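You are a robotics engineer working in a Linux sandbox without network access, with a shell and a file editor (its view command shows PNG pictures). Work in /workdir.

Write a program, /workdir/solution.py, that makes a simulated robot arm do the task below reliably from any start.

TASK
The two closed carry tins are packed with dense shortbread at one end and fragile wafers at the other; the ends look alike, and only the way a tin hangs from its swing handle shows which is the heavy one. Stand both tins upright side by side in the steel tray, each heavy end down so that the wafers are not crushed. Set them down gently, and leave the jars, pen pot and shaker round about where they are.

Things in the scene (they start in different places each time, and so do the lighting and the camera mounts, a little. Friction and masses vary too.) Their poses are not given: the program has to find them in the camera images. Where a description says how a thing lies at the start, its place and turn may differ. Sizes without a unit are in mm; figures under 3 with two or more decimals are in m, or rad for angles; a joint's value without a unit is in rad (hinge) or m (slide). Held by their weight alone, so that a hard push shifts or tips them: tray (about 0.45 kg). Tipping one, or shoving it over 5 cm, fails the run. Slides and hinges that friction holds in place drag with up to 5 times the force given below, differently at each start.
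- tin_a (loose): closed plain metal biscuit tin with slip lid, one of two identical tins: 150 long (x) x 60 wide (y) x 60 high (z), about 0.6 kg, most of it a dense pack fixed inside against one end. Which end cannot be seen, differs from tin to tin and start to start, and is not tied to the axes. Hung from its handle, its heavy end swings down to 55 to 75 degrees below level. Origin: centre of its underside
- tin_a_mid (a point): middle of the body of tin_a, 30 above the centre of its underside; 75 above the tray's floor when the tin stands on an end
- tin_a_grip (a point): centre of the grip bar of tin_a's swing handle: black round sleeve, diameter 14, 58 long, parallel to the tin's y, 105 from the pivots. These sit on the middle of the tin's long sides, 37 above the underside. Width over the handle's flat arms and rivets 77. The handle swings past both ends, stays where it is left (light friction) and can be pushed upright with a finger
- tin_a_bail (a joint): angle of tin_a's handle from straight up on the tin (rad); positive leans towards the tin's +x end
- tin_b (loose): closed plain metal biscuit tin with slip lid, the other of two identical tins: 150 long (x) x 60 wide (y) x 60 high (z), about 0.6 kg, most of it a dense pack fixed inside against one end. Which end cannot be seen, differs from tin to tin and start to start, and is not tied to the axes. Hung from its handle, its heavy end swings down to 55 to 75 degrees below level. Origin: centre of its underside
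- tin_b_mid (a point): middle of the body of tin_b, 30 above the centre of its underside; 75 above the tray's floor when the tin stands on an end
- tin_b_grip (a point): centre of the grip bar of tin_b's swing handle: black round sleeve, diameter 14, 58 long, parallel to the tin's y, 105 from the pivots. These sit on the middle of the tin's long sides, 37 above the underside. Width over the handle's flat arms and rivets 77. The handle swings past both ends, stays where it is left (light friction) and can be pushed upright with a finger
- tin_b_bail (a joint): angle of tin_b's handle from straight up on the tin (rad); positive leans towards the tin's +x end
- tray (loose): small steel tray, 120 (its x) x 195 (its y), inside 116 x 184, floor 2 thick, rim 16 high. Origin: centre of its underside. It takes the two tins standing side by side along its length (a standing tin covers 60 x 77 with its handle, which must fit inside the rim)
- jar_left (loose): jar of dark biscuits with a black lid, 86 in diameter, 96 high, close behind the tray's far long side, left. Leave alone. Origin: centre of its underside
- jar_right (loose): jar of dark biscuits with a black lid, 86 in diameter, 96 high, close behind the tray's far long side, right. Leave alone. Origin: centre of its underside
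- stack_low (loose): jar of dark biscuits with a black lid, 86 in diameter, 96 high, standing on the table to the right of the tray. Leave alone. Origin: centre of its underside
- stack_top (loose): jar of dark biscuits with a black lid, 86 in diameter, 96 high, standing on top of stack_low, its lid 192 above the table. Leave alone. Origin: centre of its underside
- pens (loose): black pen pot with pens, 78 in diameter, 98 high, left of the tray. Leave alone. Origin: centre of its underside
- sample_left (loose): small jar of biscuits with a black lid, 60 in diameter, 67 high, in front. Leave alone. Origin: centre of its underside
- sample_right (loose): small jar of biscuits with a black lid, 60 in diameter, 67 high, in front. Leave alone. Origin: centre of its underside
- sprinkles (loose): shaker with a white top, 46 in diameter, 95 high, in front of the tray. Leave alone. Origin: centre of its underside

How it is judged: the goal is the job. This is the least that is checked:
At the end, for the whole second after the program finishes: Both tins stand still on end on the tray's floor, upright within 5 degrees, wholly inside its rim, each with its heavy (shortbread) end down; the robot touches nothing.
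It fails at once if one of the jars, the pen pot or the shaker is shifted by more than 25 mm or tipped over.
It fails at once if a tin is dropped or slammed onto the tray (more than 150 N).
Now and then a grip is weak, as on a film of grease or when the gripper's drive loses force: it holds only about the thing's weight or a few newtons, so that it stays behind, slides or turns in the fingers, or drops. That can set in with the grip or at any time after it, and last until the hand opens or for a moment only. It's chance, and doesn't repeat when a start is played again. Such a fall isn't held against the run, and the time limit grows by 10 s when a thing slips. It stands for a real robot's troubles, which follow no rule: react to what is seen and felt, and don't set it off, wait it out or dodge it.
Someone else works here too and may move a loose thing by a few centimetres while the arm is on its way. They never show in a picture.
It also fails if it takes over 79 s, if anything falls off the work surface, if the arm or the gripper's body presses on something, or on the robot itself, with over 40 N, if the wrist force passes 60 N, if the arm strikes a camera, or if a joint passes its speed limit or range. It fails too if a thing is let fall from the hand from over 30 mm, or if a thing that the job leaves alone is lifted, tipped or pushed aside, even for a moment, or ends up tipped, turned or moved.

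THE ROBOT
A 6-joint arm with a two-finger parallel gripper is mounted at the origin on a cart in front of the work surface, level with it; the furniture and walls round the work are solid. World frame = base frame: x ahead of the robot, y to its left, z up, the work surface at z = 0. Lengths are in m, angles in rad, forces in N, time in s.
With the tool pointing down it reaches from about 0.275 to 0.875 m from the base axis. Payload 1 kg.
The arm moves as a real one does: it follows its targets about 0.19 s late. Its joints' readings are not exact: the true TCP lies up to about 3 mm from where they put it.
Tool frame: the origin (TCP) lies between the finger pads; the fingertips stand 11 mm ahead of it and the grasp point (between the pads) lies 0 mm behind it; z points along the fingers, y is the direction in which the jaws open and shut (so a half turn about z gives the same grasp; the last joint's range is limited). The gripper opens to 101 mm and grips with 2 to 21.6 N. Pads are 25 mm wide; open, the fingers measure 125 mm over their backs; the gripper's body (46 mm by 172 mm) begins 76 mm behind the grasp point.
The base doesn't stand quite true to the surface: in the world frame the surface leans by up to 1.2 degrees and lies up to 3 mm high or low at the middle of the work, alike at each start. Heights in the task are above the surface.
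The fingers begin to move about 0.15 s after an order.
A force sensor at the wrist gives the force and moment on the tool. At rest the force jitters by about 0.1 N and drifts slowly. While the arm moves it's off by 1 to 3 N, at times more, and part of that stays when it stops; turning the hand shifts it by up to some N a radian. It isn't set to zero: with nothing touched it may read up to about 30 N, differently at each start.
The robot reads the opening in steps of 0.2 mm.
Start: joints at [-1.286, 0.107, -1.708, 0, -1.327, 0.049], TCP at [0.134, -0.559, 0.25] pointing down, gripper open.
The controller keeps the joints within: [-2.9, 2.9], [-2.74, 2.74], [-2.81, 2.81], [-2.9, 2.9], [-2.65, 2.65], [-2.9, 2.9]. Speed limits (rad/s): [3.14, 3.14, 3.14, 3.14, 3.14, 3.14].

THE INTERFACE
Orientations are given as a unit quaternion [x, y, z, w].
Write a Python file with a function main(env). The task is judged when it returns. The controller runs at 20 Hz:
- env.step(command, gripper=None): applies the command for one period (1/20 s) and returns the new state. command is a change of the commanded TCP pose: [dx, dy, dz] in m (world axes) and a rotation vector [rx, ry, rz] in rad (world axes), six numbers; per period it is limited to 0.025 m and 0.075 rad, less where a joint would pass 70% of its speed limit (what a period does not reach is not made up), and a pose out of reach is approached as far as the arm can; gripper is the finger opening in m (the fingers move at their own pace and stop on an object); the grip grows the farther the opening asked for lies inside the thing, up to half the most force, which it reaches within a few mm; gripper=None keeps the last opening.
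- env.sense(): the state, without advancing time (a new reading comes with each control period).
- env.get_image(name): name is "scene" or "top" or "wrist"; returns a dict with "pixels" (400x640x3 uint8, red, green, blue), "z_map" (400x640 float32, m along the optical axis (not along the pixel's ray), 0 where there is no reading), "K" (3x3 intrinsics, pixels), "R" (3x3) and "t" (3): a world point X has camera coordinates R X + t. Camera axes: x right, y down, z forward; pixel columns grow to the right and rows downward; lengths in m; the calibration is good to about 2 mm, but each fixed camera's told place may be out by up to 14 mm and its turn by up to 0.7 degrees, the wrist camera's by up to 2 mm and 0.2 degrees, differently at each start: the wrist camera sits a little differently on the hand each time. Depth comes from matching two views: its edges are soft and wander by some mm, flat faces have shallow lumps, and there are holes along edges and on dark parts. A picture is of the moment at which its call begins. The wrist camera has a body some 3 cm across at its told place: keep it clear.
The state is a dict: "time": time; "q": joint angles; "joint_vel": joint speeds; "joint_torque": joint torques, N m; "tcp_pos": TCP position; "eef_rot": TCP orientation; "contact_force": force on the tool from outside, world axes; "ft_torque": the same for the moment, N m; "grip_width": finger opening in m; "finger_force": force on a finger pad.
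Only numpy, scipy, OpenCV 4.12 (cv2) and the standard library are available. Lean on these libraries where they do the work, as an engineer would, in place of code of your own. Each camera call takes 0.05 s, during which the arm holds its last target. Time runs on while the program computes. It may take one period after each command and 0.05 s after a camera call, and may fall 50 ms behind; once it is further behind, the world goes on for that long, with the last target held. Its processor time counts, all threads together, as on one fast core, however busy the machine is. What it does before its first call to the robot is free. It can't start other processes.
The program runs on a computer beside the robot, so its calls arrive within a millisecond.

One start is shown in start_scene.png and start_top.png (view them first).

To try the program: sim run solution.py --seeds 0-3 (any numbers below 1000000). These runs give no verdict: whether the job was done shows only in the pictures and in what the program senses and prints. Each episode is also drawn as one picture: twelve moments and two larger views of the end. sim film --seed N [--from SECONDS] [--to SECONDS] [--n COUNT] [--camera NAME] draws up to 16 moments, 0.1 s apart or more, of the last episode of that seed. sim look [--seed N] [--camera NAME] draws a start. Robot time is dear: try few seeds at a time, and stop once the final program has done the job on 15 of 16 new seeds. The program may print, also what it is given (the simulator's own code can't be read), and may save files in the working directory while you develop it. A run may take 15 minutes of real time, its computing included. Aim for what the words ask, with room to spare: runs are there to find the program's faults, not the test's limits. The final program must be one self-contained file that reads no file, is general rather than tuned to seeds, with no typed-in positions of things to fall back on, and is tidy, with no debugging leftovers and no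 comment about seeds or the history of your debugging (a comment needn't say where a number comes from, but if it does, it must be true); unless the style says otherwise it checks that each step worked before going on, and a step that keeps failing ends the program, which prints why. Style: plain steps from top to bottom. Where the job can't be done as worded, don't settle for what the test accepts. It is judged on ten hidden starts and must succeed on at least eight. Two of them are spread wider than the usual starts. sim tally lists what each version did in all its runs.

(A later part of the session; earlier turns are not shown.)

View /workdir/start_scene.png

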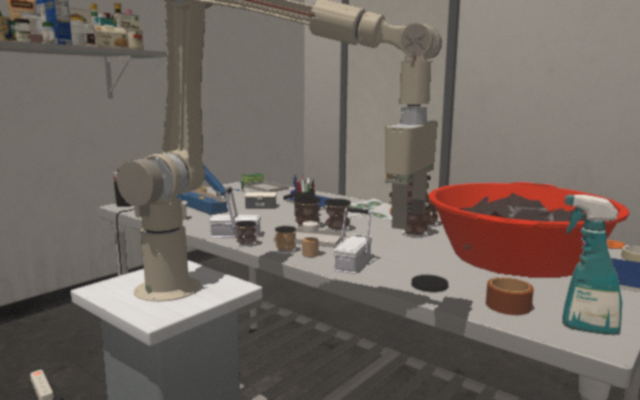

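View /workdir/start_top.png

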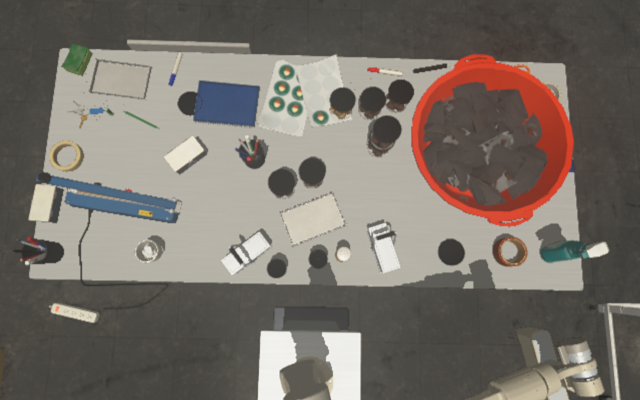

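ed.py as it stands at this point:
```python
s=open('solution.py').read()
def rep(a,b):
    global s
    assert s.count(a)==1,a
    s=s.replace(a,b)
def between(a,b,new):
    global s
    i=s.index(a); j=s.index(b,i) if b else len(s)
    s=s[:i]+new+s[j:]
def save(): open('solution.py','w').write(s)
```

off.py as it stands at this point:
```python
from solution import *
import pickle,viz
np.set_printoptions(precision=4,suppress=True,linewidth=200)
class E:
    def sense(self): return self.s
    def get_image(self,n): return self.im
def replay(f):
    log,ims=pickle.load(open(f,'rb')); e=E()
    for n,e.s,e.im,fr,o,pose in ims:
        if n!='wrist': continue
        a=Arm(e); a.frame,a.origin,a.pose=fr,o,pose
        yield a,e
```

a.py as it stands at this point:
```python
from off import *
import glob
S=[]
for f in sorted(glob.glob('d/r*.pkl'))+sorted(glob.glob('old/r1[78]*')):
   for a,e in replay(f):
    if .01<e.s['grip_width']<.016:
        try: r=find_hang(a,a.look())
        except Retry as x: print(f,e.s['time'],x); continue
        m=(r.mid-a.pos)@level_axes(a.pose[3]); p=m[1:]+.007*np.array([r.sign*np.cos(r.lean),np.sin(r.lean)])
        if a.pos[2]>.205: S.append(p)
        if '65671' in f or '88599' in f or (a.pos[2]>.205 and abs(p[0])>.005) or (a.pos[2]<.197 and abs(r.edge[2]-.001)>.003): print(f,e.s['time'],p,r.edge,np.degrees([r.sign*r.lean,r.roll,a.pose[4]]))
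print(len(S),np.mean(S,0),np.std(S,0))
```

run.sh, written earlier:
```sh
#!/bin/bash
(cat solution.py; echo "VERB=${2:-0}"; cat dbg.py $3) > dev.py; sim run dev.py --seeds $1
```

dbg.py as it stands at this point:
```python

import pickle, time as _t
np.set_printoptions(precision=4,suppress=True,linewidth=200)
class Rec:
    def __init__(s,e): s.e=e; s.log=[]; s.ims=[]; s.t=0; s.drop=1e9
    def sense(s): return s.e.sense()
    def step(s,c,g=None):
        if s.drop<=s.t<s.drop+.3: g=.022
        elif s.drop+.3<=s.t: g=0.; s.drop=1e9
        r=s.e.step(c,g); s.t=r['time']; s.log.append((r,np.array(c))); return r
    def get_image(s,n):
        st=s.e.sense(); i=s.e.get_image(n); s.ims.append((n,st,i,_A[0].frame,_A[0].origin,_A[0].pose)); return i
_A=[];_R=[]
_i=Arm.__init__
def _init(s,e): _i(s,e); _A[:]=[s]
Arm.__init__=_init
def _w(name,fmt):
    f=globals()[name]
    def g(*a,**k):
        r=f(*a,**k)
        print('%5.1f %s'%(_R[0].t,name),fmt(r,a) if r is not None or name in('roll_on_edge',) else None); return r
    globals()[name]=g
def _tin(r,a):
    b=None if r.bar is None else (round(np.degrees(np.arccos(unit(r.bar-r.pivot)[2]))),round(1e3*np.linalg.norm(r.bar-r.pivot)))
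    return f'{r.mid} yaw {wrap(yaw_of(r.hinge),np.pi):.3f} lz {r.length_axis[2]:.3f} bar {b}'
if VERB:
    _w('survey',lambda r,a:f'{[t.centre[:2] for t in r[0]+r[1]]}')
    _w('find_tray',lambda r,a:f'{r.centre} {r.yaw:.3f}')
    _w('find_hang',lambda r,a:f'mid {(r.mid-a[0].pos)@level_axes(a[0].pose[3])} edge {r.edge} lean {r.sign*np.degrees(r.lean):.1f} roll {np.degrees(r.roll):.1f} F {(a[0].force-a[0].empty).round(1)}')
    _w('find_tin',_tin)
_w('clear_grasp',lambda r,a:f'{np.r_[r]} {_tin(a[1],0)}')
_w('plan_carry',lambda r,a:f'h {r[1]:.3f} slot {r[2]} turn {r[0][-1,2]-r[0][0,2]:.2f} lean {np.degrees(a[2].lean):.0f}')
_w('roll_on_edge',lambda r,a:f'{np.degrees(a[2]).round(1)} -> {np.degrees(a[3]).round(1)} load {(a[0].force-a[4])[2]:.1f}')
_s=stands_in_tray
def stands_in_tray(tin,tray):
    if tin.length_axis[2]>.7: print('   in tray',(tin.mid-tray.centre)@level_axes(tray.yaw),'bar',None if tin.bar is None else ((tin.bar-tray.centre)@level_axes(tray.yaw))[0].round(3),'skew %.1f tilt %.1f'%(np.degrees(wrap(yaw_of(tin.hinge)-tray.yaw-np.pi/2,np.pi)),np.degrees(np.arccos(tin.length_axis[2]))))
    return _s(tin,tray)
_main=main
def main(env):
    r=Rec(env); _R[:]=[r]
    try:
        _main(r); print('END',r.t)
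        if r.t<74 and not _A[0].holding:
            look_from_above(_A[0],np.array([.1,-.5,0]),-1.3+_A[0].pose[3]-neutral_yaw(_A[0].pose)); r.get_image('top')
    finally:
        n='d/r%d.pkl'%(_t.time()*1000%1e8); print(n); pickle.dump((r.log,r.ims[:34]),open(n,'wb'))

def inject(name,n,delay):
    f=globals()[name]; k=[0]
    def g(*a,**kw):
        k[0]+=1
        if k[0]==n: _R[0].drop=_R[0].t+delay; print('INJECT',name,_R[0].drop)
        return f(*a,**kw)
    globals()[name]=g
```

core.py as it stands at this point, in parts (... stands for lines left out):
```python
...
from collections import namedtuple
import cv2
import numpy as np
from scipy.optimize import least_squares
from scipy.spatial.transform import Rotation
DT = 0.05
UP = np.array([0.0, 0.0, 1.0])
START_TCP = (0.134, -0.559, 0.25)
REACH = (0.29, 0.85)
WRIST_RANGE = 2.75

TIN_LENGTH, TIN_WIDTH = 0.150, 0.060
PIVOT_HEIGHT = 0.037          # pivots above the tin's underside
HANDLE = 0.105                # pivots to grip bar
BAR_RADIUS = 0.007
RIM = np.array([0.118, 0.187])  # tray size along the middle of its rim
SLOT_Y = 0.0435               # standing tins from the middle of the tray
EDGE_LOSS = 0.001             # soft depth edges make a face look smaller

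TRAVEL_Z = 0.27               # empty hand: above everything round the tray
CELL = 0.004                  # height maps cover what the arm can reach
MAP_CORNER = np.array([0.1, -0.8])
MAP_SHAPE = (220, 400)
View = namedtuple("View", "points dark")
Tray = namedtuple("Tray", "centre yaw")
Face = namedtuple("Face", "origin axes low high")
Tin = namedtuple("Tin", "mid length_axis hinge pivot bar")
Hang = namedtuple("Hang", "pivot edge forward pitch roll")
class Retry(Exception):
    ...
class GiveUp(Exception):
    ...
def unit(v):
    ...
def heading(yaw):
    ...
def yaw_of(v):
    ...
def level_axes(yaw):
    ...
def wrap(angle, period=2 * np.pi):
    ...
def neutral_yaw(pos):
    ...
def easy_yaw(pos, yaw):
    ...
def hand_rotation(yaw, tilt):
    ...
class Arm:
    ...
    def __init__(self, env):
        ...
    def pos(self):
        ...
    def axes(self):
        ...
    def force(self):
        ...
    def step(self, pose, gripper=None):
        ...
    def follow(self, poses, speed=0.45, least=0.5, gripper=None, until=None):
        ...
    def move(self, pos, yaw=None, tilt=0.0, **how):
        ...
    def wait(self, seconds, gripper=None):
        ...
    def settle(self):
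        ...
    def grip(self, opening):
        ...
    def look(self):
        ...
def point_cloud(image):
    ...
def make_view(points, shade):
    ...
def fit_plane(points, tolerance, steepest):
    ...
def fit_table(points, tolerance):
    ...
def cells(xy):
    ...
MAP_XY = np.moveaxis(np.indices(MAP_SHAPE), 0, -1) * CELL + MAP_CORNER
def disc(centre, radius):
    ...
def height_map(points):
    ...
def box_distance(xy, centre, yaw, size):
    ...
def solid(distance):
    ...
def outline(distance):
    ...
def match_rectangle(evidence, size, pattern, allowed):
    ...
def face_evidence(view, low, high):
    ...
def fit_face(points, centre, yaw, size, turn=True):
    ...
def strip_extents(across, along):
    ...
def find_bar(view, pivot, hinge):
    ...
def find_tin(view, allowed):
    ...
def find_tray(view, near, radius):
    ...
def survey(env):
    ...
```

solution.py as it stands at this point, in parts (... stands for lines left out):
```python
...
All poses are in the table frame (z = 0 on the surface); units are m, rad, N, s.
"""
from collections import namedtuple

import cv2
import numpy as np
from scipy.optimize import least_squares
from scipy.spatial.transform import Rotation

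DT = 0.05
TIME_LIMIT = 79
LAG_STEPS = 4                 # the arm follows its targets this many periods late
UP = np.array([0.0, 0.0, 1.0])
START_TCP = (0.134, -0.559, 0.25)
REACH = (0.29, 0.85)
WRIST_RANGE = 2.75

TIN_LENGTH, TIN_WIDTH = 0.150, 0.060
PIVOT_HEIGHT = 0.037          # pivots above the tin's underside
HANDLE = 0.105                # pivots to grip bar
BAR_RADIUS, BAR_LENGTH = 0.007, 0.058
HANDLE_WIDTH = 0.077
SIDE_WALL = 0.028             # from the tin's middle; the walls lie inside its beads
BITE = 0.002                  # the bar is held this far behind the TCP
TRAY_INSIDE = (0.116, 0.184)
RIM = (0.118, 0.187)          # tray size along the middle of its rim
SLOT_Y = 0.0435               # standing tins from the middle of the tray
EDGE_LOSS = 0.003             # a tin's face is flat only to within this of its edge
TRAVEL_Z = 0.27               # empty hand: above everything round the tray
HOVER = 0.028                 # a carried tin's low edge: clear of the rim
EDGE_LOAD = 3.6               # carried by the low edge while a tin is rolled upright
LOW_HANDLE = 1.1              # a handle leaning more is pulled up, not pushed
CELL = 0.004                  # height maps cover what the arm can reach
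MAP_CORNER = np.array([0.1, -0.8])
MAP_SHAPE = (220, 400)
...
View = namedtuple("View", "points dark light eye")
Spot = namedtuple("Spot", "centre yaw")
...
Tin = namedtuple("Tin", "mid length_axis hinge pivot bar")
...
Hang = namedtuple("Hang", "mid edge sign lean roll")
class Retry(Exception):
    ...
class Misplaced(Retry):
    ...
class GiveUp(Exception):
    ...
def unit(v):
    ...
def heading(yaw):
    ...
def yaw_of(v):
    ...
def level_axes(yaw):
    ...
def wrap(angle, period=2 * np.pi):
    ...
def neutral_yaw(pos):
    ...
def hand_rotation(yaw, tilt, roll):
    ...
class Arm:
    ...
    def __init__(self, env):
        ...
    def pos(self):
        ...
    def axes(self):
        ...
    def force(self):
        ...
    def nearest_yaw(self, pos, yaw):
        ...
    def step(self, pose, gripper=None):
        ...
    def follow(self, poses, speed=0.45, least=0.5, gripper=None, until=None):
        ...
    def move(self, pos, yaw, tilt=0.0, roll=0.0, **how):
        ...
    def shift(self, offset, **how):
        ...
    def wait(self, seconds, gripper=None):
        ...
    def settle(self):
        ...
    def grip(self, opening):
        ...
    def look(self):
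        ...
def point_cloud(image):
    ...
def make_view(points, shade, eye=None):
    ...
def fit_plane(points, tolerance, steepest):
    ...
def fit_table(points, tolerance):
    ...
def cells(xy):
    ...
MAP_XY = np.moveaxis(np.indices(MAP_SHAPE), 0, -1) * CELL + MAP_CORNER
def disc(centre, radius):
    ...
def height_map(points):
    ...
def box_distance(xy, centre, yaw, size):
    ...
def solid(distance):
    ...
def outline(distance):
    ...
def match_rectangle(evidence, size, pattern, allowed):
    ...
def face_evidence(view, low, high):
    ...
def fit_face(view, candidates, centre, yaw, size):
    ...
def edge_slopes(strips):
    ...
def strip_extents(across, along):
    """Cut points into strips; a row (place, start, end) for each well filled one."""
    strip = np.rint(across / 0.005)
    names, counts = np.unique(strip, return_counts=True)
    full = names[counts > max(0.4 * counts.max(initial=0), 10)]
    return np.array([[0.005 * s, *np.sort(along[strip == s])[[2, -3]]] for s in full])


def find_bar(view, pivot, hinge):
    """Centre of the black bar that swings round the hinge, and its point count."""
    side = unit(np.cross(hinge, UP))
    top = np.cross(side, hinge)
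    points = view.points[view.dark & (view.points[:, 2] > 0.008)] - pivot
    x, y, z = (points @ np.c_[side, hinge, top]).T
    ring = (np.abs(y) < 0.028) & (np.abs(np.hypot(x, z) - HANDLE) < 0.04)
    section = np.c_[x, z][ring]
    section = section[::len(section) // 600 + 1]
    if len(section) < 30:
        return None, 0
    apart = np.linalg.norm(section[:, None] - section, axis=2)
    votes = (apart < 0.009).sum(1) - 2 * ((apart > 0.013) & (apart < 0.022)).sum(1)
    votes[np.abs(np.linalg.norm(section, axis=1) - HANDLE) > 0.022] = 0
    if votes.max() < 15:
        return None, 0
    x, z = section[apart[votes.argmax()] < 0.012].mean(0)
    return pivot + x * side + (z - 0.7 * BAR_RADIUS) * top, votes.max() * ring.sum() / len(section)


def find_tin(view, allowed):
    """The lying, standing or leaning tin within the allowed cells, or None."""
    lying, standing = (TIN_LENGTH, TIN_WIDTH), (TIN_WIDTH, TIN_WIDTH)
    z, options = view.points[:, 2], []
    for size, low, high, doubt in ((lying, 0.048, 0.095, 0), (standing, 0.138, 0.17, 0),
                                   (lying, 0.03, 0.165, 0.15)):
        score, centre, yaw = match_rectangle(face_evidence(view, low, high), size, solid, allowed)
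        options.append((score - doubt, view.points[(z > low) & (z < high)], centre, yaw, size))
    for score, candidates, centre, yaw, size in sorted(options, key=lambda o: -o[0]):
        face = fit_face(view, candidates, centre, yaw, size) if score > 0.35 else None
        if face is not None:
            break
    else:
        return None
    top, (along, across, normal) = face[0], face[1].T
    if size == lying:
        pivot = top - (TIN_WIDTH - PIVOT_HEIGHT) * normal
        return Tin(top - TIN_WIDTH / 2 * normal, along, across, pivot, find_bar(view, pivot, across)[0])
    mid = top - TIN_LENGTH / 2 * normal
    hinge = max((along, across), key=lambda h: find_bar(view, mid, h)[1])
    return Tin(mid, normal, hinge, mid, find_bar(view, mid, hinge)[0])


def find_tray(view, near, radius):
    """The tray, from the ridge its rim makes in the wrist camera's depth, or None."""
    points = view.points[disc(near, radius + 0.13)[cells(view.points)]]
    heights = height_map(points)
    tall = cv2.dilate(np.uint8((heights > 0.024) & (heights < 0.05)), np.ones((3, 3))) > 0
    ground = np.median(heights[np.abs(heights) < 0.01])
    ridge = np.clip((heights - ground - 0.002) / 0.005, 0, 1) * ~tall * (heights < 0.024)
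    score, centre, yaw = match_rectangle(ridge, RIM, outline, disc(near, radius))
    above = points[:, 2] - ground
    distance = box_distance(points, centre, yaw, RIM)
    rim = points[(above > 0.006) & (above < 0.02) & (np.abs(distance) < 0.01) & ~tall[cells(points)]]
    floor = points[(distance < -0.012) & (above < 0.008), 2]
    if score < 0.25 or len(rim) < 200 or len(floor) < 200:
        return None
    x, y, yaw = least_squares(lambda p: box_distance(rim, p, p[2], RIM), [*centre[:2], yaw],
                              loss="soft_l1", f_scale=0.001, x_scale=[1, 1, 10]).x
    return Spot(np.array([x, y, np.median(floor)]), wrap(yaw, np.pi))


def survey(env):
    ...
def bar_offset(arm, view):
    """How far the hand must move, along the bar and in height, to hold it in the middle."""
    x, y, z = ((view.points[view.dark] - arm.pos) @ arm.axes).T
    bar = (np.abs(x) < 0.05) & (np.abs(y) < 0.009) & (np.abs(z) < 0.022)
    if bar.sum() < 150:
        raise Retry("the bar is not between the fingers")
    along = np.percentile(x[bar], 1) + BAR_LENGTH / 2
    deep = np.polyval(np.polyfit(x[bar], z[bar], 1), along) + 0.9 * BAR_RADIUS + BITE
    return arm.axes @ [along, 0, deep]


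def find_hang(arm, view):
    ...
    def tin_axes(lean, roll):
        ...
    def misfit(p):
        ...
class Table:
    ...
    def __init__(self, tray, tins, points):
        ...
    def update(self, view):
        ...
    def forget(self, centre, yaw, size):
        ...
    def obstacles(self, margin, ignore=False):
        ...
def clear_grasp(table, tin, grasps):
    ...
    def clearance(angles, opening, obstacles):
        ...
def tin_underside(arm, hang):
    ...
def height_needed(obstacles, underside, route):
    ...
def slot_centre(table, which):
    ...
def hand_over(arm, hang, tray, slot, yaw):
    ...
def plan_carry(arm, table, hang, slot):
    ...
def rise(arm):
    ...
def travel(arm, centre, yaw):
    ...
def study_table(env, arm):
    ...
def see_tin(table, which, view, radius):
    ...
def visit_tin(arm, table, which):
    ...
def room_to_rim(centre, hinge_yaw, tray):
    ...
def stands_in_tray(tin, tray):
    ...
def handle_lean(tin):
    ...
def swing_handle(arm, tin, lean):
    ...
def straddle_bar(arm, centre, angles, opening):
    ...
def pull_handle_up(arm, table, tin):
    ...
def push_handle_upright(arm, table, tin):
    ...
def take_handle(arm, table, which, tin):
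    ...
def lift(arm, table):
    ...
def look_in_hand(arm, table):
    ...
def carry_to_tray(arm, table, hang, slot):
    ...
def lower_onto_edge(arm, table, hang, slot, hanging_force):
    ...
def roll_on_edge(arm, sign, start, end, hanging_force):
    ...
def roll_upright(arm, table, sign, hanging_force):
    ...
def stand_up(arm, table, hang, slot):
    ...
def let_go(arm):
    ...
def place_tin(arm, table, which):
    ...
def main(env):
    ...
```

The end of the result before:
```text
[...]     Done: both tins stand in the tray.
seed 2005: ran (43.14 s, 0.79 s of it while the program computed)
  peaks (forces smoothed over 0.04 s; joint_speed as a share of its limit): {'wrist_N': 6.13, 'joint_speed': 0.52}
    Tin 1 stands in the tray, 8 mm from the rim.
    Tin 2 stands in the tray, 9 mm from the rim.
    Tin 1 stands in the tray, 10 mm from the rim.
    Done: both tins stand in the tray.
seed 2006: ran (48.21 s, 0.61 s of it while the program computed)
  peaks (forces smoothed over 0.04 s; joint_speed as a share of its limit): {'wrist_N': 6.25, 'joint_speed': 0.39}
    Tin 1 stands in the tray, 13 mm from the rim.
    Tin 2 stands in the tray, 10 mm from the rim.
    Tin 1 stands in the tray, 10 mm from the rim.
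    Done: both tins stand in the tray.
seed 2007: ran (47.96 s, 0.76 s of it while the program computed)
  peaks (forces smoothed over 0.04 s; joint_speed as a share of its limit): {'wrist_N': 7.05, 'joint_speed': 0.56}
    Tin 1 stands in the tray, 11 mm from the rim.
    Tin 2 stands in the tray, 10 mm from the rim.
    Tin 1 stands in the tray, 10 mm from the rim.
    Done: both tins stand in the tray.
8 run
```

```bash
cd /workdir; cp $(sim film --seed 2000 --from 13 --to 22 --n 16 --camera wrist | awk '{print $2}') d/m.png; sed -i 's/look_from_above/travel/' dbg.py; mv d/r*.pkl old/; bash run.sh 2000 1 | cut -c1-150
```

View /workdir/d/m.png

```text
seed 2000: ran (50.37 s, 0.72 s of it while the program computed)
  peaks (forces smoothed over 0.04 s; joint_speed as a share of its limit): {'wrist_N': 6.36, 'joint_speed': 0.55}
  printed:
      0.0 survey [array([ 0.484, -0.252]), array([0.436, 0.216]), array([0.544, 0.012]), array([0.348, 0.656]), array([0.46 , 0.652])]
      3.2 find_tray [0.5367 0.0064 0.0016] 0.012
      5.3 find_tin [ 0.4766 -0.2575  0.0298] yaw 1.162 lz -0.003 bar (40, 106)
      6.3 find_tin [ 0.4777 -0.2585  0.0295] yaw 1.170 lz -0.004 bar (39, 105)
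      6.3 clear_grasp [1.17  0.    0.    0.036] [ 0.4777 -0.2585  0.0295] yaw 1.170 lz -0.004 bar (39, 105)
     12.5 find_hang mid [-0.0015  0.0072 -0.1057] edge [ 0.4728 -0.2573  0.0272] lean -23.4 roll 0.1 F [-0.4  0.3 -5.1]
     12.5 plan_carry h 0.028 slot [ 0.     -0.0435  0.    ] turn 0.41 lean 23
     14.3 find_hang mid [-0.0018  0.0072 -0.1056] edge [ 0.5073 -0.0532  0.0272] lean -23.7 roll 0.4 F [-0.7 -0.  -5.5]
     14.3 find_tray [0.5361 0.0048 0.0018] 0.013
     15.3 find_hang mid [-0.0016  0.0069 -0.1057] edge [ 0.5083 -0.038   0.0278] lean -23.8 roll 0.3 F [-0.5  0.1 -5.4]
     15.3 find_tray [0.5363 0.0046 0.0017] 0.015
     17.2 find_hang mid [-0.0016  0.0073 -0.1057] edge [ 0.5067 -0.0392  0.0007] lean -23.5 roll 0.2 F [-0.5  0.5 -2.2]
     18.1 roll_on_edge [23.5  0.5] -> [17.2  6.8] load 4.7
     18.1 find_hang mid [-0.0017  0.0171 -0.1043] edge [ 0.5065 -0.039   0.0007] lean -16.3 roll 0.1 F [ 0.4  0.2 -0.5]
     19.5 roll_on_edge [16.3  5.7] -> [0. 0.] load 5.1
     19.5 find_hang mid [-0.0013  0.0101 -0.1028] edge [ 0.504  -0.0379  0.0003] lean -1.1 roll -0.5 F [-1.4  0.3 -0. ]
     21.3 find_tin [ 0.5336 -0.0375  0.076 ] yaw 0.021 lz 1.000 bar (8, 107)
     21.3 find_tray [0.5364 0.0047 0.0018] 0.013
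       in tray [-0.0033 -0.0421  0.0741] bar -0.006 skew -89.5 tilt 1.5
    Tin 1 stands in the tray, 16 mm from the rim.
     23.1 find_tin [0.4261 0.2062 0.0291] yaw -0.333 lz 0.001 bar (19, 105)
     27.0 find_tin [0.4278 0.2071 0.0288] yaw -0.346 lz -0.001 bar (19, 105)
     27.0 clear_grasp [-0.3457  0.      0.      0.036 ] [0.4278 0.2071 0.0288] yaw -0.346 lz -0.001 bar (19, 105)
     32.3 find_hang mid [-0.0023  0.0067 -0.1067] edge [0.4233 0.2004 0.0277] lean -32.1 roll 0.9 F [-0.5  0.4 -5.5]
     32.3 plan_carry h 0.028 slot [0.     0.0442 0.    ] turn 1.93 lean 32
     34.9 find_hang mid [-0.0019  0.0066 -0.1068] edge [0.5057 0.063  0.0279] lean -32.0 roll 0.8 F [-0.1  0.8 -5.7]
     34.9 find_tray [0.5365 0.0049 0.0015] 0.010
     35.8 find_hang mid [-0.0021  0.0067 -0.1067] edge [0.5064 0.0486 0.028 ] lean -32.1 roll 0.9 F [-0.4  0.7 -5.8]
     35.8 find_tray [0.5364 0.0048 0.0014] 0.012
     37.7 find_hang mid [-0.0019  0.0109 -0.1064] edge [0.5067 0.0485 0.0006] lean -29.9 roll 0.8 F [-0.4  0.7 -3.8]
     38.9 roll_on_edge [29.9  2.6] -> [17.2 15.3] load 5.0
     38.9 find_hang mid [-0.002   0.0321 -0.1018] edge [0.507  0.0485 0.0005] lean -15.6 roll 0.8 F [ 0.7  0.5 -0.9]
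     40.2 roll_on_edge [15.6 14. ] -> [0. 0.] load 3.8
     40.2 find_hang mid [-0.0015  0.0085 -0.1032] edge [0.509  0.0502 0.0001] lean -3.6 roll -0.1 F [ 0.5  0.6 -2.1]
     41.1 roll_on_edge [3.6 0.8] -> [0. 0.] load 5.3
     41.1 find_hang mid [-0.0014  0.0087 -0.1034] edge [ 0.5081  0.0505 -0.0001] lean -0.7 roll -0.2 F [-1.1 -0.2 -0.6]
     42.9 find_tin [0.5384 0.0518 0.0758] yaw -1.550 lz 1.000 bar (3, 106)
     42.9 find_tray [0.5366 0.0047 0.0016] 0.016
       in tray [0.0025 0.047  0.0743] bar 0.008 skew 0.2 tilt 1.4
    Tin 2 stands in the tray, 6 mm from the rim.
     45.2 find_tin [ 0.5344 -0.0374  0.0758] yaw -1.550 lz 1.000 bar (5, 107)
     45.2 find_tray [0.5365 0.0062 0.0019] 0.010
       in tray [-0.0026 -0.0435  0.0739] bar 0.008 skew 0.6 tilt 1.1
    Tin 1 stands in the tray, 10 mm from the rim.
    Done: both tins stand in the tray.
    END 48.1667
    d/r20333807.pkl
seed 2000 drawn, picture: /workdir/pics/film_71_2000.png
1 run
```

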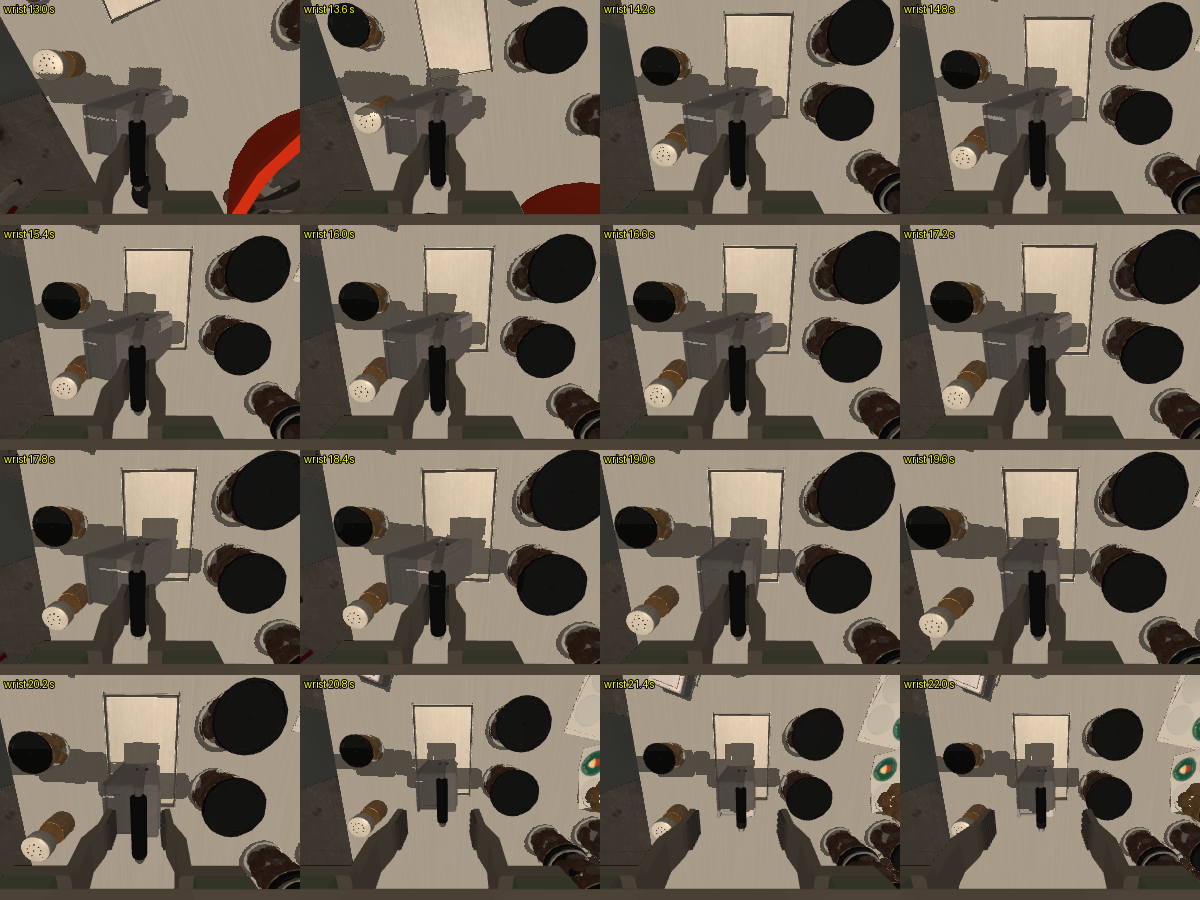

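```bash
cd /workdir; python3 - <<'E'
from ed import *
rep('''def find_bar(view, pivot, hinge):
    """Centre of the black bar that swings round the hinge, and its point count."""''','''def find_bar(dark_points, pivot, hinge):
    """Centre of the black bar that swings round the hinge, and its point count."""''')
rep('''    points = view.points[view.dark & (view.points[:, 2] > 0.008)] - pivot
    x, y, z = (points @ np.c_''','''    x, y, z = ((dark_points - pivot) @ np.c_''')
between("    top, (along, across, normal) = face[0]","def find_tray",'''    top, axes = face
    along, across, normal = axes.T
    half = np.array([*size, TIN_WIDTH if size == lying else TIN_LENGTH]) / 2
    mid = top - half[2] * normal
    dark = view.points[view.dark & (z > 0.008)]
    dark = dark[(np.abs((dark - mid) @ axes) > half + 0.008).any(1)]  # a tin in shadow is dark too
    if size == lying:
        pivot = top - (TIN_WIDTH - PIVOT_HEIGHT) * normal
        return Tin(mid, along, across, pivot, find_bar(dark, pivot, across)[0])
    hinge = max((along, across), key=lambda h: find_bar(dark, mid, h)[1])
    return Tin(mid, normal, hinge, mid, find_bar(dark, mid, hinge)[0])


''')
save()
E
cat > a.py <<'E'
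from off import *
import glob,sys
# compare results with the light mask as it is against no light mask at all
n=0;low=[]
for f in sorted(glob.glob('d/r*.pkl'))+sorted(glob.glob('old/r1[789]*')):
   for a,e in replay(f):
    t=e.s['time']; v=a.look(); v2=v._replace(light=np.ones_like(v.light))
    if e.s['grip_width']>.05 and t>4.2 and a.pos[0]>.2:
        r=find_tin(v,disc(a.pos-.02*heading(a.pose[3]),.04)); r2=find_tin(v2,disc(a.pos-.02*heading(a.pose[3]),.04)); n+=1
        if r is None or r.bar is None: print(f,t,'none',r is None); continue
        if r2 is None or np.linalg.norm(r2.mid-r.mid)>.002: print(f,t,'tin differs')
        d=np.linalg.norm(r.bar-r.pivot); sk=wrap(yaw_of(r.hinge)-a.pose[3],np.pi)
        if not .1<d<.11 or abs(sk)>.3: print(f,t,d,sk)
        P,g=point_cloud(e.im); P=(P-a.origin)@a.frame; ref=np.percentile(g[(P[:,2]>-.05)&(P[:,2]<a.pos[2]-.018)],75)
        tg=g[(np.linalg.norm((P-r.mid)[:,:2],axis=1)<.028)&(abs(P[:,2]-2*r.mid[2])<.016)]/ref
        if len(tg): low.append((np.median(tg).round(2),f))
    elif .01<e.s['grip_width']<.016:
        h=find_hang(a,v)
        try:
            h2=find_hang(a,v2)
            if np.linalg.norm(h.mid-h2.mid)>.002: print(f,t,'hang differs',h.mid-h2.mid)
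        except Retry as x: print(f,t,x)
print(n,sorted(low)[:8])
E
python3 a.py
```

```text
d/r20333807.pkl 21.275 0.10686767327416148 -1.5646562375923265
d/r20333807.pkl 45.2167 0.10679570403131128 1.569959935650222
old/r17387863.pkl 14.175 0.10852643088257023 0.5024541721877274
old/r17503112.pkl 33.4333 none True
old/r17874793.pkl 15.0917 none True
old/r17983935.pkl 17.675 none True
old/r18479361.pkl 17.6667 none True
old/r18832032.pkl 35.0 0.10626455084760013 -0.3202358512254184
251 [(np.float64(0.55), 'old/r17503112.pkl'), (np.float64(0.56), 'old/r17503112.pkl'), (np.float64(0.56), 'old/r17503112.pkl'), (np.float64(0.57), 'old/r17503112.pkl'), (np.float64(0.58), 'old/r17503112.pkl'), (np.float64(0.59), 'old/r19792991.pkl'), (np.float64(0.6), 'd/r20333807.pkl'), (np.float64(0.6), 'old/r17503112.pkl')]
```

```bash
cd /workdir; cat > a.py <<'E'
from off import *
for a,e in replay('d/r20333807.pkl'):
    if abs(e.s['time']-21.275)<.01:
        v=a.look(); r=find_tin(v,disc(a.pos,.06)); print(r,a.pos)
        D=v.points[v.dark&(v.points[:,2]>.008)]
        for h in (r.hinge,np.cross(UP,r.hinge)):
            print(h,find_bar(D,r.mid,h))
            side=unit(np.cross(h,UP)); x,y,z=((D-r.mid)@np.c_[side,h,np.cross(side,h)]).T
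            ring=(abs(y)<.028)&(abs(np.hypot(x,z)-.105)<.04); print(ring.sum(),(ring&(z>.09)).sum())
        cv2.imwrite('d/m.png',viz.pair(e.im,lo=0,hi=.22))
E
python3 a.py
```

View /workdir/d/m.png

```text
Tin(mid=array([ 0.5336, -0.0375,  0.076 ]), length_axis=array([-0.0241,  0.01  ,  0.9997]), hinge=array([0.9995, 0.0213, 0.0239]), pivot=array([ 0.5336, -0.0375,  0.076 ]), bar=array([ 0.5314, -0.0521,  0.1818])) [ 0.5446 -0.0172  0.269 ]
[0.9995 0.0213 0.0239] (array([ 0.5314, -0.0521,  0.1818]), np.float64(48.0))
62 62
[-0.0213  0.9995  0.    ] (None, 0)
2587 62
```

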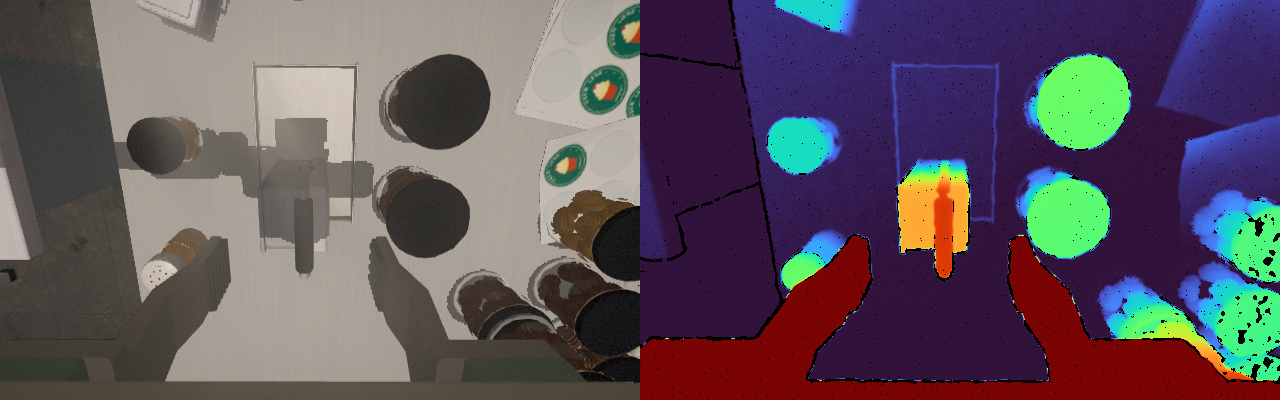

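```bash
cd /workdir; cp solution.py prev.py; python3 - <<'E'
from ed import *
rep('''def find_bar(dark_points, pivot, hinge):
    """Centre of the black bar that swings round the hinge, and its point count."""''','''def find_bar(points, pivot, hinge):
    """Centre and point count of the bar: seen along the hinge, a small blob that stands alone."""''')
rep("((dark_points - pivot)","((points - pivot)")
rep("np.abs(np.hypot(x, z) - HANDLE) < 0.04)","np.abs(np.hypot(x, z) - HANDLE) < 0.042)")
rep("section[::len(section) // 600 + 1]","np.random.default_rng(0).permutation(section)[:900]")
rep("apart = np.linalg.norm(section[:, None] - section, axis=2)","apart = cdist(section, section)")
rep("from scipy.spatial.transform","from scipy.spatial.distance import cdist\nfrom scipy.spatial.transform")
rep("- 2 * ((apart > 0.013)","- 3 * ((apart > 0.013)")
rep("- HANDLE) > 0.022] = 0","- HANDLE) > 0.018] = 0")
between("    dark = view.points[view.dark & (z > 0.008)]","    if size == lying:\n        pivot",'''    rest = view.points[(z > 0.022) | (view.dark & (z > 0.008))]  # not the table or the tray
    rest = rest[(np.abs((rest - mid) @ axes) > half + 0.006).any(1)]
''')
s2=__import__('ed'); s2.s=s2.s.replace("find_bar(dark,","find_bar(rest,")
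rep('''((view.points[view.dark] - arm.pos) @ arm.axes).T
    bar = (np.abs(x) < 0.05)''','''((view.points - arm.pos) @ arm.axes).T
    bar = (np.abs(x) < 0.046)''')
save()
E
cat > a.py <<'E'
from off import *
import glob,prev
n=0;B=[];D=[]
for f in sorted(glob.glob('d/r*.pkl'))+sorted(glob.glob('old/r1*')):
   for a,e in replay(f):
    t=e.s['time']
    if e.s['grip_width']>.021 and t>4.2 and a.pos[0]>.2:
        v=a.look(); al=disc(a.pos-.02*heading(a.pose[3]),.04)
        r=find_tin(v,al)
        if r is None: al=disc(a.pos,.15); r=find_tin(v,al)
        r2=prev.find_tin(v,al); n+=1
        if r is None or r.bar is None: print(f,t,'none',r is None); continue
        D.append(np.linalg.norm(r.bar-r2.bar))
        if D[-1]>.002: print(f,t,r.bar-r2.bar,wrap(yaw_of(r.hinge)-a.pose[3],np.pi))
    elif .017<e.s['grip_width']<.021:
        v=a.look(); B.append(np.r_[bar_offset(a,v)@a.axes,prev.bar_offset(a,v)@a.axes])
B=np.array(B)*1e3; print(n,len(B),B.mean(0),B.std(0),(B[:,:3]-B[:,3:]).min(0),(B[:,:3]-B[:,3:]).max(0)); print(np.sort(B[:,0]).round(1))
E
python3 a.py
```

```text
d/r20333807.pkl 21.275 [0.0111 0.0159 0.0004] 0.005887763280090219
325 87 [-5.6557  0.      1.0206 -1.2903 -0.      0.6305] [0.854  0.     1.3153 2.3589 0.     1.6041] [-6.1645 -0.     -2.1975] [15.7219  0.      1.2934]
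[-7.5 -7.3 -7.2 -6.9 -6.8 -6.8 -6.7 -6.7 -6.6 -6.5 -6.5 -6.5 -6.5 -6.4 -6.4 -6.4 -6.4 -6.4 -6.4 -6.4 -6.3 -6.3 -6.3 -6.3 -6.2 -6.2 -6.2 -6.1 -6.1 -6.1 -6.1 -6.  -6.  -5.9 -5.9 -5.9 -5.8 -5.8 -5.8
 -5.8 -5.8 -5.8 -5.8 -5.7 -5.7 -5.7 -5.6 -5.6 -5.6 -5.6 -5.6 -5.6 -5.5 -5.5 -5.5 -5.5 -5.5 -5.5 -5.4 -5.4 -5.3 -5.3 -5.3 -5.3 -5.2 -5.2 -5.2 -5.2 -5.2 -5.1 -5.1 -5.  -4.8 -4.7 -4.7 -4.7 -4.6 -4.5
 -4.4 -4.4 -4.4 -4.2 -4.  -3.9 -3.8 -3.6 -3. ]
```

```bash
cd /workdir; python3 - <<'E'
from ed import *
rep("BAR_RADIUS, BAR_LENGTH = 0.007, 0.058\n","BAR_RADIUS = 0.007\nBAR_LENGTH = 0.069            # over its end pins\n")
save()
E
sim run solution.py --seeds 3000-3007 | grep -v "printed:\|drawn"
```

```text
seed 3000: ran (46.21 s, 0.71 s of it while the program computed)
  peaks (forces smoothed over 0.04 s; joint_speed as a share of its limit): {'wrist_N': 6.35, 'joint_speed': 0.43}
    Tin 1 stands in the tray, 10 mm from the rim.
    Tin 2 stands in the tray, 9 mm from the rim.
    Tin 1 stands in the tray, 12 mm from the rim.
    Done: both tins stand in the tray.
seed 3001: ran (42.96 s, 0.71 s of it while the program computed)
  peaks (forces smoothed over 0.04 s; joint_speed as a share of its limit): {'wrist_N': 6.84, 'joint_speed': 0.35}
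    Tin 1 stands in the tray, 9 mm from the rim.
    Tin 2 stands in the tray, 12 mm from the rim.
    Tin 1 stands in the tray, 9 mm from the rim.
    Done: both tins stand in the tray.
seed 3002: ran (46.02 s, 0.67 s of it while the program computed)
  peaks (forces smoothed over 0.04 s; joint_speed as a share of its limit): {'wrist_N': 6.0, 'joint_speed': 0.52}
    Tin 1 stands in the tray, 9 mm from the rim.
    Tin 2 stands in the tray, 9 mm from the rim.
    Tin 1 stands in the tray, 11 mm from the rim.
    Done: both tins stand in the tray.
seed 3003: ran (45.84 s, 0.69 s of it while the program computed)
  peaks (forces smoothed over 0.04 s; joint_speed as a share of its limit): {'wrist_N': 6.57, 'joint_speed': 0.42}
    Tin 1 stands in the tray, 12 mm from the rim.
    Tin 2 stands in the tray, 7 mm from the rim.
    Tin 1 stands in the tray, 12 mm from the rim.
    Done: both tins stand in the tray.
seed 3004: ran (44.07 s, 0.62 s of it while the program computed)
  peaks (forces smoothed over 0.04 s; joint_speed as a share of its limit): {'wrist_N': 6.11, 'joint_speed': 0.25}
    Tin 1 stands in the tray, 6 mm from the rim.
    Tin 2 stands in the tray, 14 mm from the rim.
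    Tin 1 stands in the tray, 7 mm from the rim.
    Done: both tins stand in the tray.
seed 3005: ran (47.15 s, 0.7 s of it while the program computed)
  peaks (forces smoothed over 0.04 s; joint_speed as a share of its limit): {'wrist_N': 6.71, 'joint_speed': 0.37}
    Tin 1 stands in the tray, 10 mm from the rim.
    Tin 2 stands in the tray, 13 mm from the rim.
    Tin 1 stands in the tray, 11 mm from the rim.
    Done: both tins stand in the tray.
seed 3006: ran (43.88 s, 0.72 s of it while the program computed)
  peaks (forces smoothed over 0.04 s; joint_speed as a share of its limit): {'wrist_N': 6.83, 'joint_speed': 0.54}
    Tin 1 stands in the tray, 7 mm from the rim.
    Tin 2 stands in the tray, 10 mm from the rim.
    Tin 1 stands in the tray, 10 mm from the rim.
    Done: both tins stand in the tray.
seed 3007: ran (43.55 s, 0.65 s of it while the program computed)
  peaks (forces smoothed over 0.04 s; joint_speed as a share of its limit): {'wrist_N': 6.39, 'joint_speed': 0.56}
    Tin 1 stands in the tray, 11 mm from the rim.
    Tin 2 stands in the tray, 12 mm from the rim.
    Tin 1 stands in the tray, 8 mm from the rim.
    Done: both tins stand in the tray.
8 run
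```

```bash
cd /workdir; sim run solution.py --seeds 3008-3015 | grep -v "printed:\|drawn"
for s in $(seq 3000 3015); do sim film --seed $s --n 2 --camera top; done | awk '{print $2}' > d/list; python3 -c "
import cv2,numpy as np
I=[]
for f in open('d/list').read().split():
    g=cv2.imread(f,0); h,w=g.shape
    w//=2; a,b=g[:,:w],g[:,w:2*w]
    I.append(cv2.putText(cv2.resize(np.dstack([a,a,b])[int(.22*h):int(.78*h),int(.25*w):int(.75*w)],(480,400),interpolation=cv2.INTER_CUBIC),f[-8:-4],(5,20),0,.7,(0,255,255),2))
cv2.imwrite('d/o.png',np.vstack([np.hstack(I[i:i+4]) for i in range(0,16,4)]))"; sim tally | tail -3; grep -n -i "seed\|pickle\|open(" solution.py
```

View /workdir/d/o.png

```text
seed 3008: ran (42.12 s, 0.77 s of it while the program computed)
  peaks (forces smoothed over 0.04 s; joint_speed as a share of its limit): {'wrist_N': 6.46, 'joint_speed': 0.55}
    Tin 1 stands in the tray, 10 mm from the rim.
    Tin 2 stands in the tray, 8 mm from the rim.
    Tin 1 stands in the tray, 10 mm from the rim.
    Done: both tins stand in the tray.
seed 3009: ran (44.69 s, 0.69 s of it while the program computed)
  peaks (forces smoothed over 0.04 s; joint_speed as a share of its limit): {'wrist_N': 5.84, 'joint_speed': 0.36}
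    Tin 1 stands in the tray, 10 mm from the rim.
    Tin 2 stands in the tray, 10 mm from the rim.
    Tin 1 stands in the tray, 11 mm from the rim.
    Done: both tins stand in the tray.
seed 3010: ran (46.77 s, 0.67 s of it while the program computed)
  peaks (forces smoothed over 0.04 s; joint_speed as a share of its limit): {'wrist_N': 6.44, 'joint_speed': 0.51}
    Tin 1 stands in the tray, 7 mm from the rim.
    Tin 2 stands in the tray, 14 mm from the rim.
    Tin 1 stands in the tray, 8 mm from the rim.
    Done: both tins stand in the tray.
seed 3011: ran (48.68 s, 0.72 s of it while the program computed)
  peaks (forces smoothed over 0.04 s; joint_speed as a share of its limit): {'wrist_N': 6.07, 'joint_speed': 0.43}
    Tin 1 stands in the tray, 10 mm from the rim.
    Tin 2 stands in the tray, 8 mm from the rim.
    Tin 1 stands in the tray, 12 mm from the rim.
    Done: both tins stand in the tray.
seed 3012: ran (44.93 s, 0.68 s of it while the program computed)
  peaks (forces smoothed over 0.04 s; joint_speed as a share of its limit): {'wrist_N': 5.98, 'joint_speed': 0.33}
    Tin 1 stands in the tray, 13 mm from the rim.
    Tin 2 stands in the tray, 7 mm from the rim.
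    Tin 1 stands in the tray, 13 mm from the rim.
    Done: both tins stand in the tray.
seed 3013: ran (43.92 s, 0.67 s of it while the program computed)
  peaks (forces smoothed over 0.04 s; joint_speed as a share of its limit): {'wrist_N': 6.5, 'joint_speed': 0.41}
    Tin 1 stands in the tray, 12 mm from the rim.
    Tin 2 stands in the tray, 7 mm from the rim.
    Tin 1 stands in the tray, 12 mm from the rim.
    Done: both tins stand in the tray.
seed 3014: ran (41.98 s, 0.78 s of it while the program computed)
  peaks (forces smoothed over 0.04 s; joint_speed as a share of its limit): {'wrist_N': 6.4, 'joint_speed': 0.55}
    Tin 1 stands in the tray, 11 mm from the rim.
    Tin 2 stands in the tray, 9 mm from the rim.
    Tin 1 stands in the tray, 11 mm from the rim.
    Done: both tins stand in the tray.
seed 3015: ran (43.12 s, 0.67 s of it while the program computed)
  peaks (forces smoothed over 0.04 s; joint_speed as a share of its limit): {'wrist_N': 6.62, 'joint_speed': 0.4}
    Tin 1 stands in the tray, 10 mm from the rim.
    Tin 2 stands in the tray, 9 mm from the rim.
    Tin 1 stands in the tray, 11 mm from the rim.
    Done: both tins stand in the tray.
8 run
version 25, solution.py: 8 runs, on seeds 2000-2007; peak wrist force 8 N, highest fall 1 mm, largest shift of a thing to be left alone 416 mm
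version 26, dev.py: 1 runs, on seeds 2000; peak wrist force 6 N, highest fall 0 mm, largest shift of a thing to be left alone 243 mm
version 27, solution.py as it stands: 16 runs, on seeds 3000-3015; peak wrist force 7 N, highest fall 1 mm, largest shift of a thing to be left alone 366 mm
```

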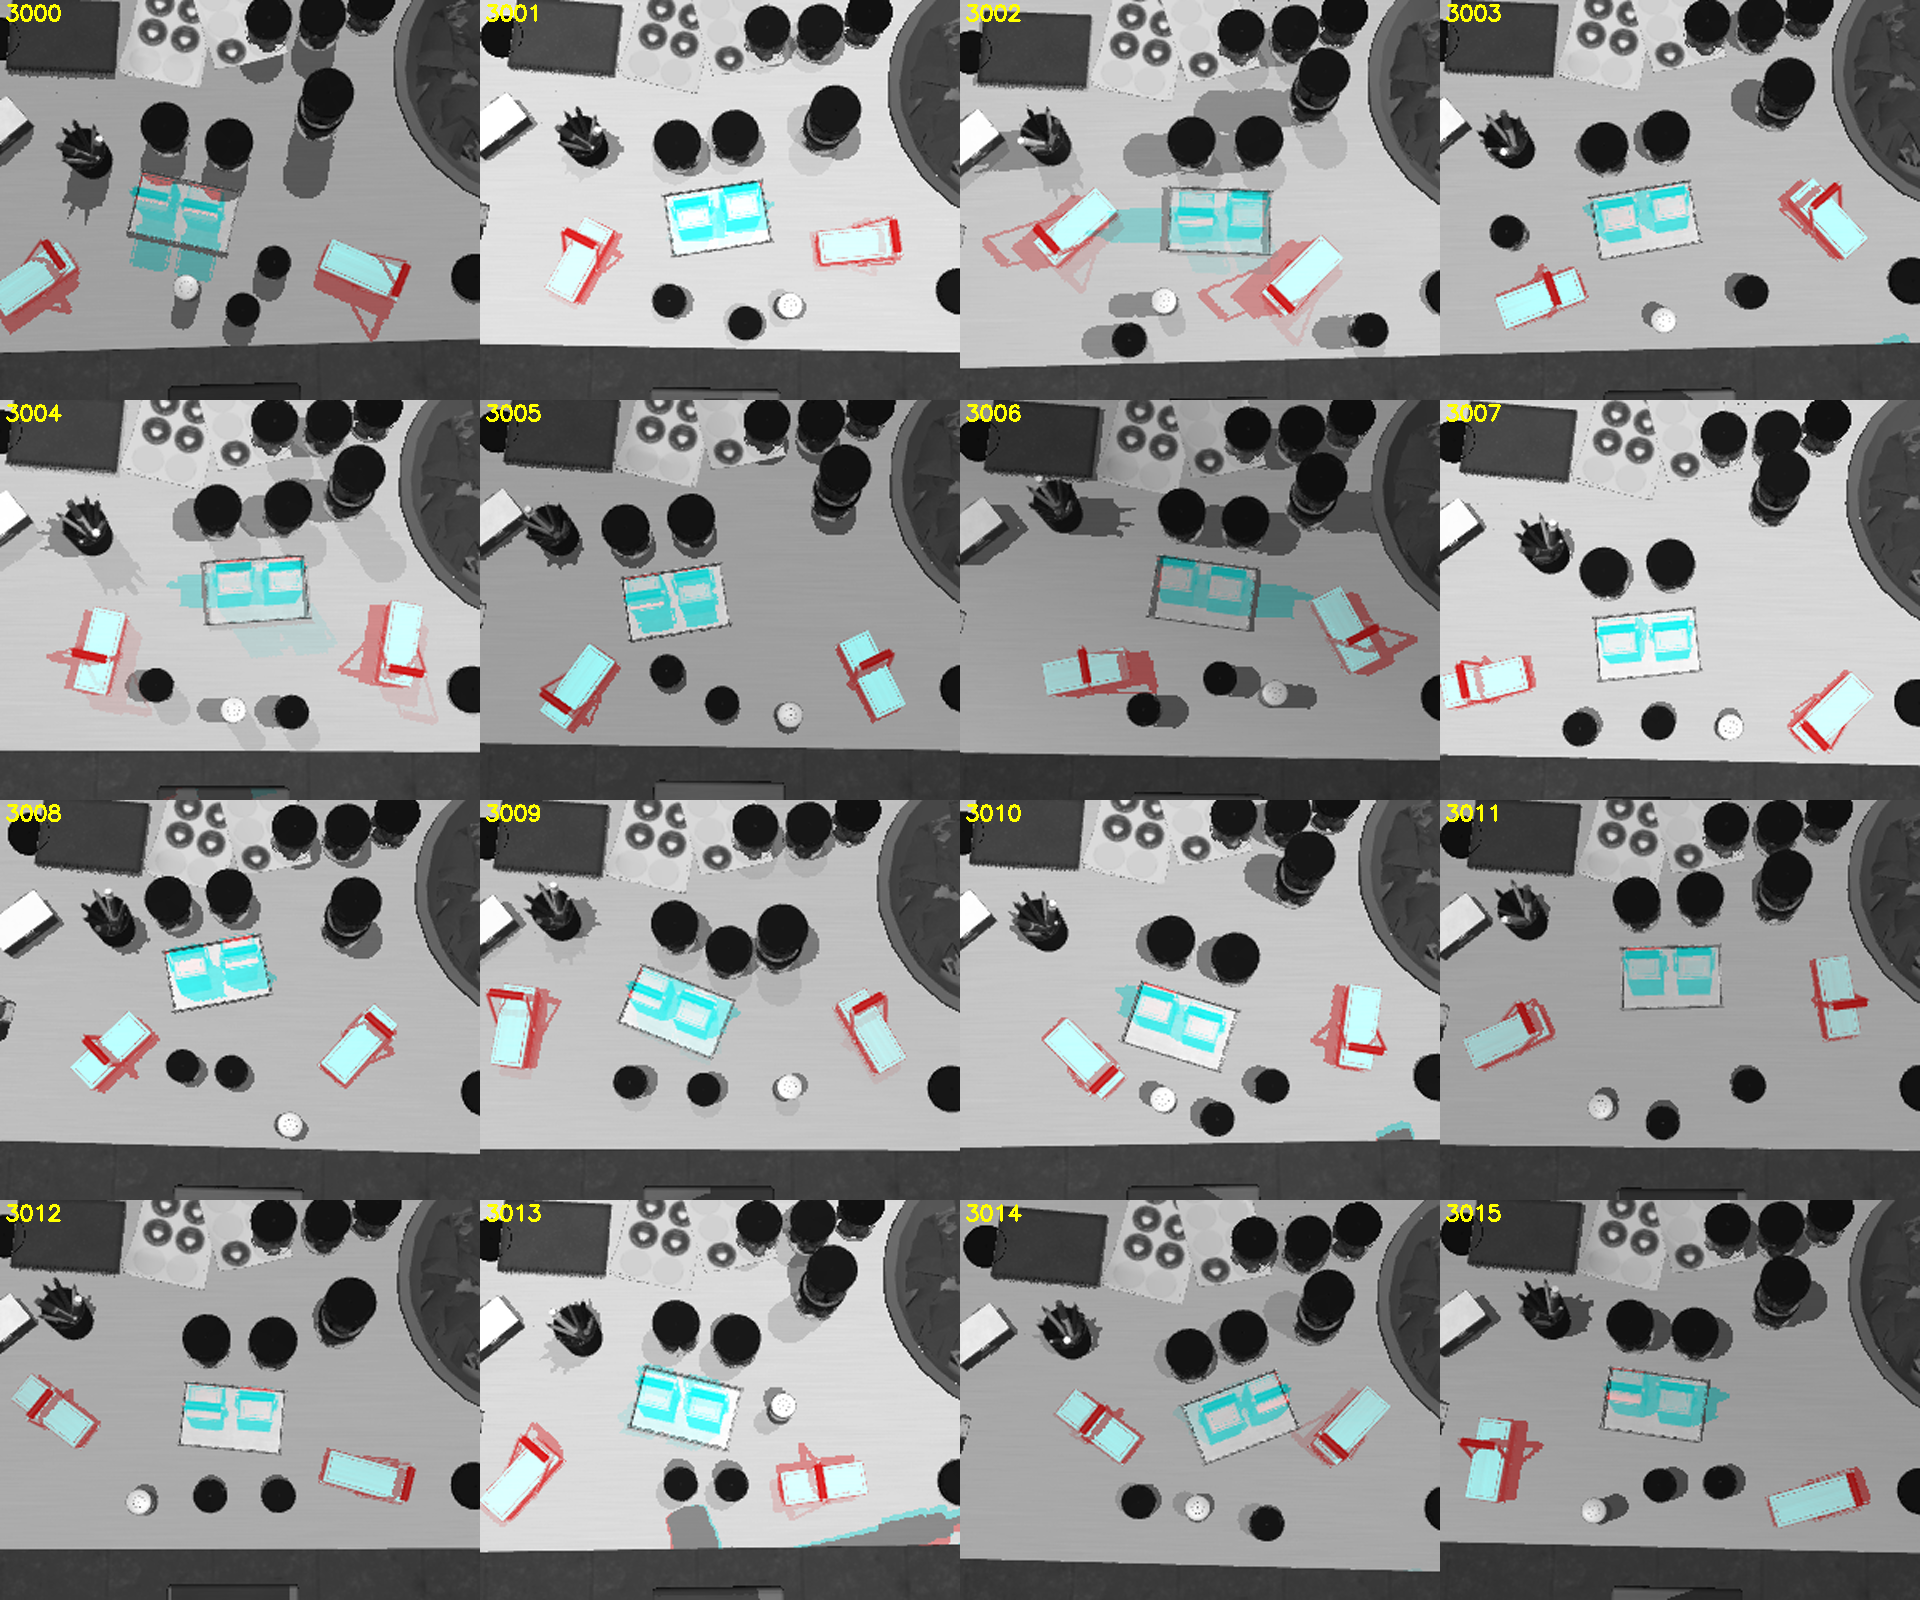

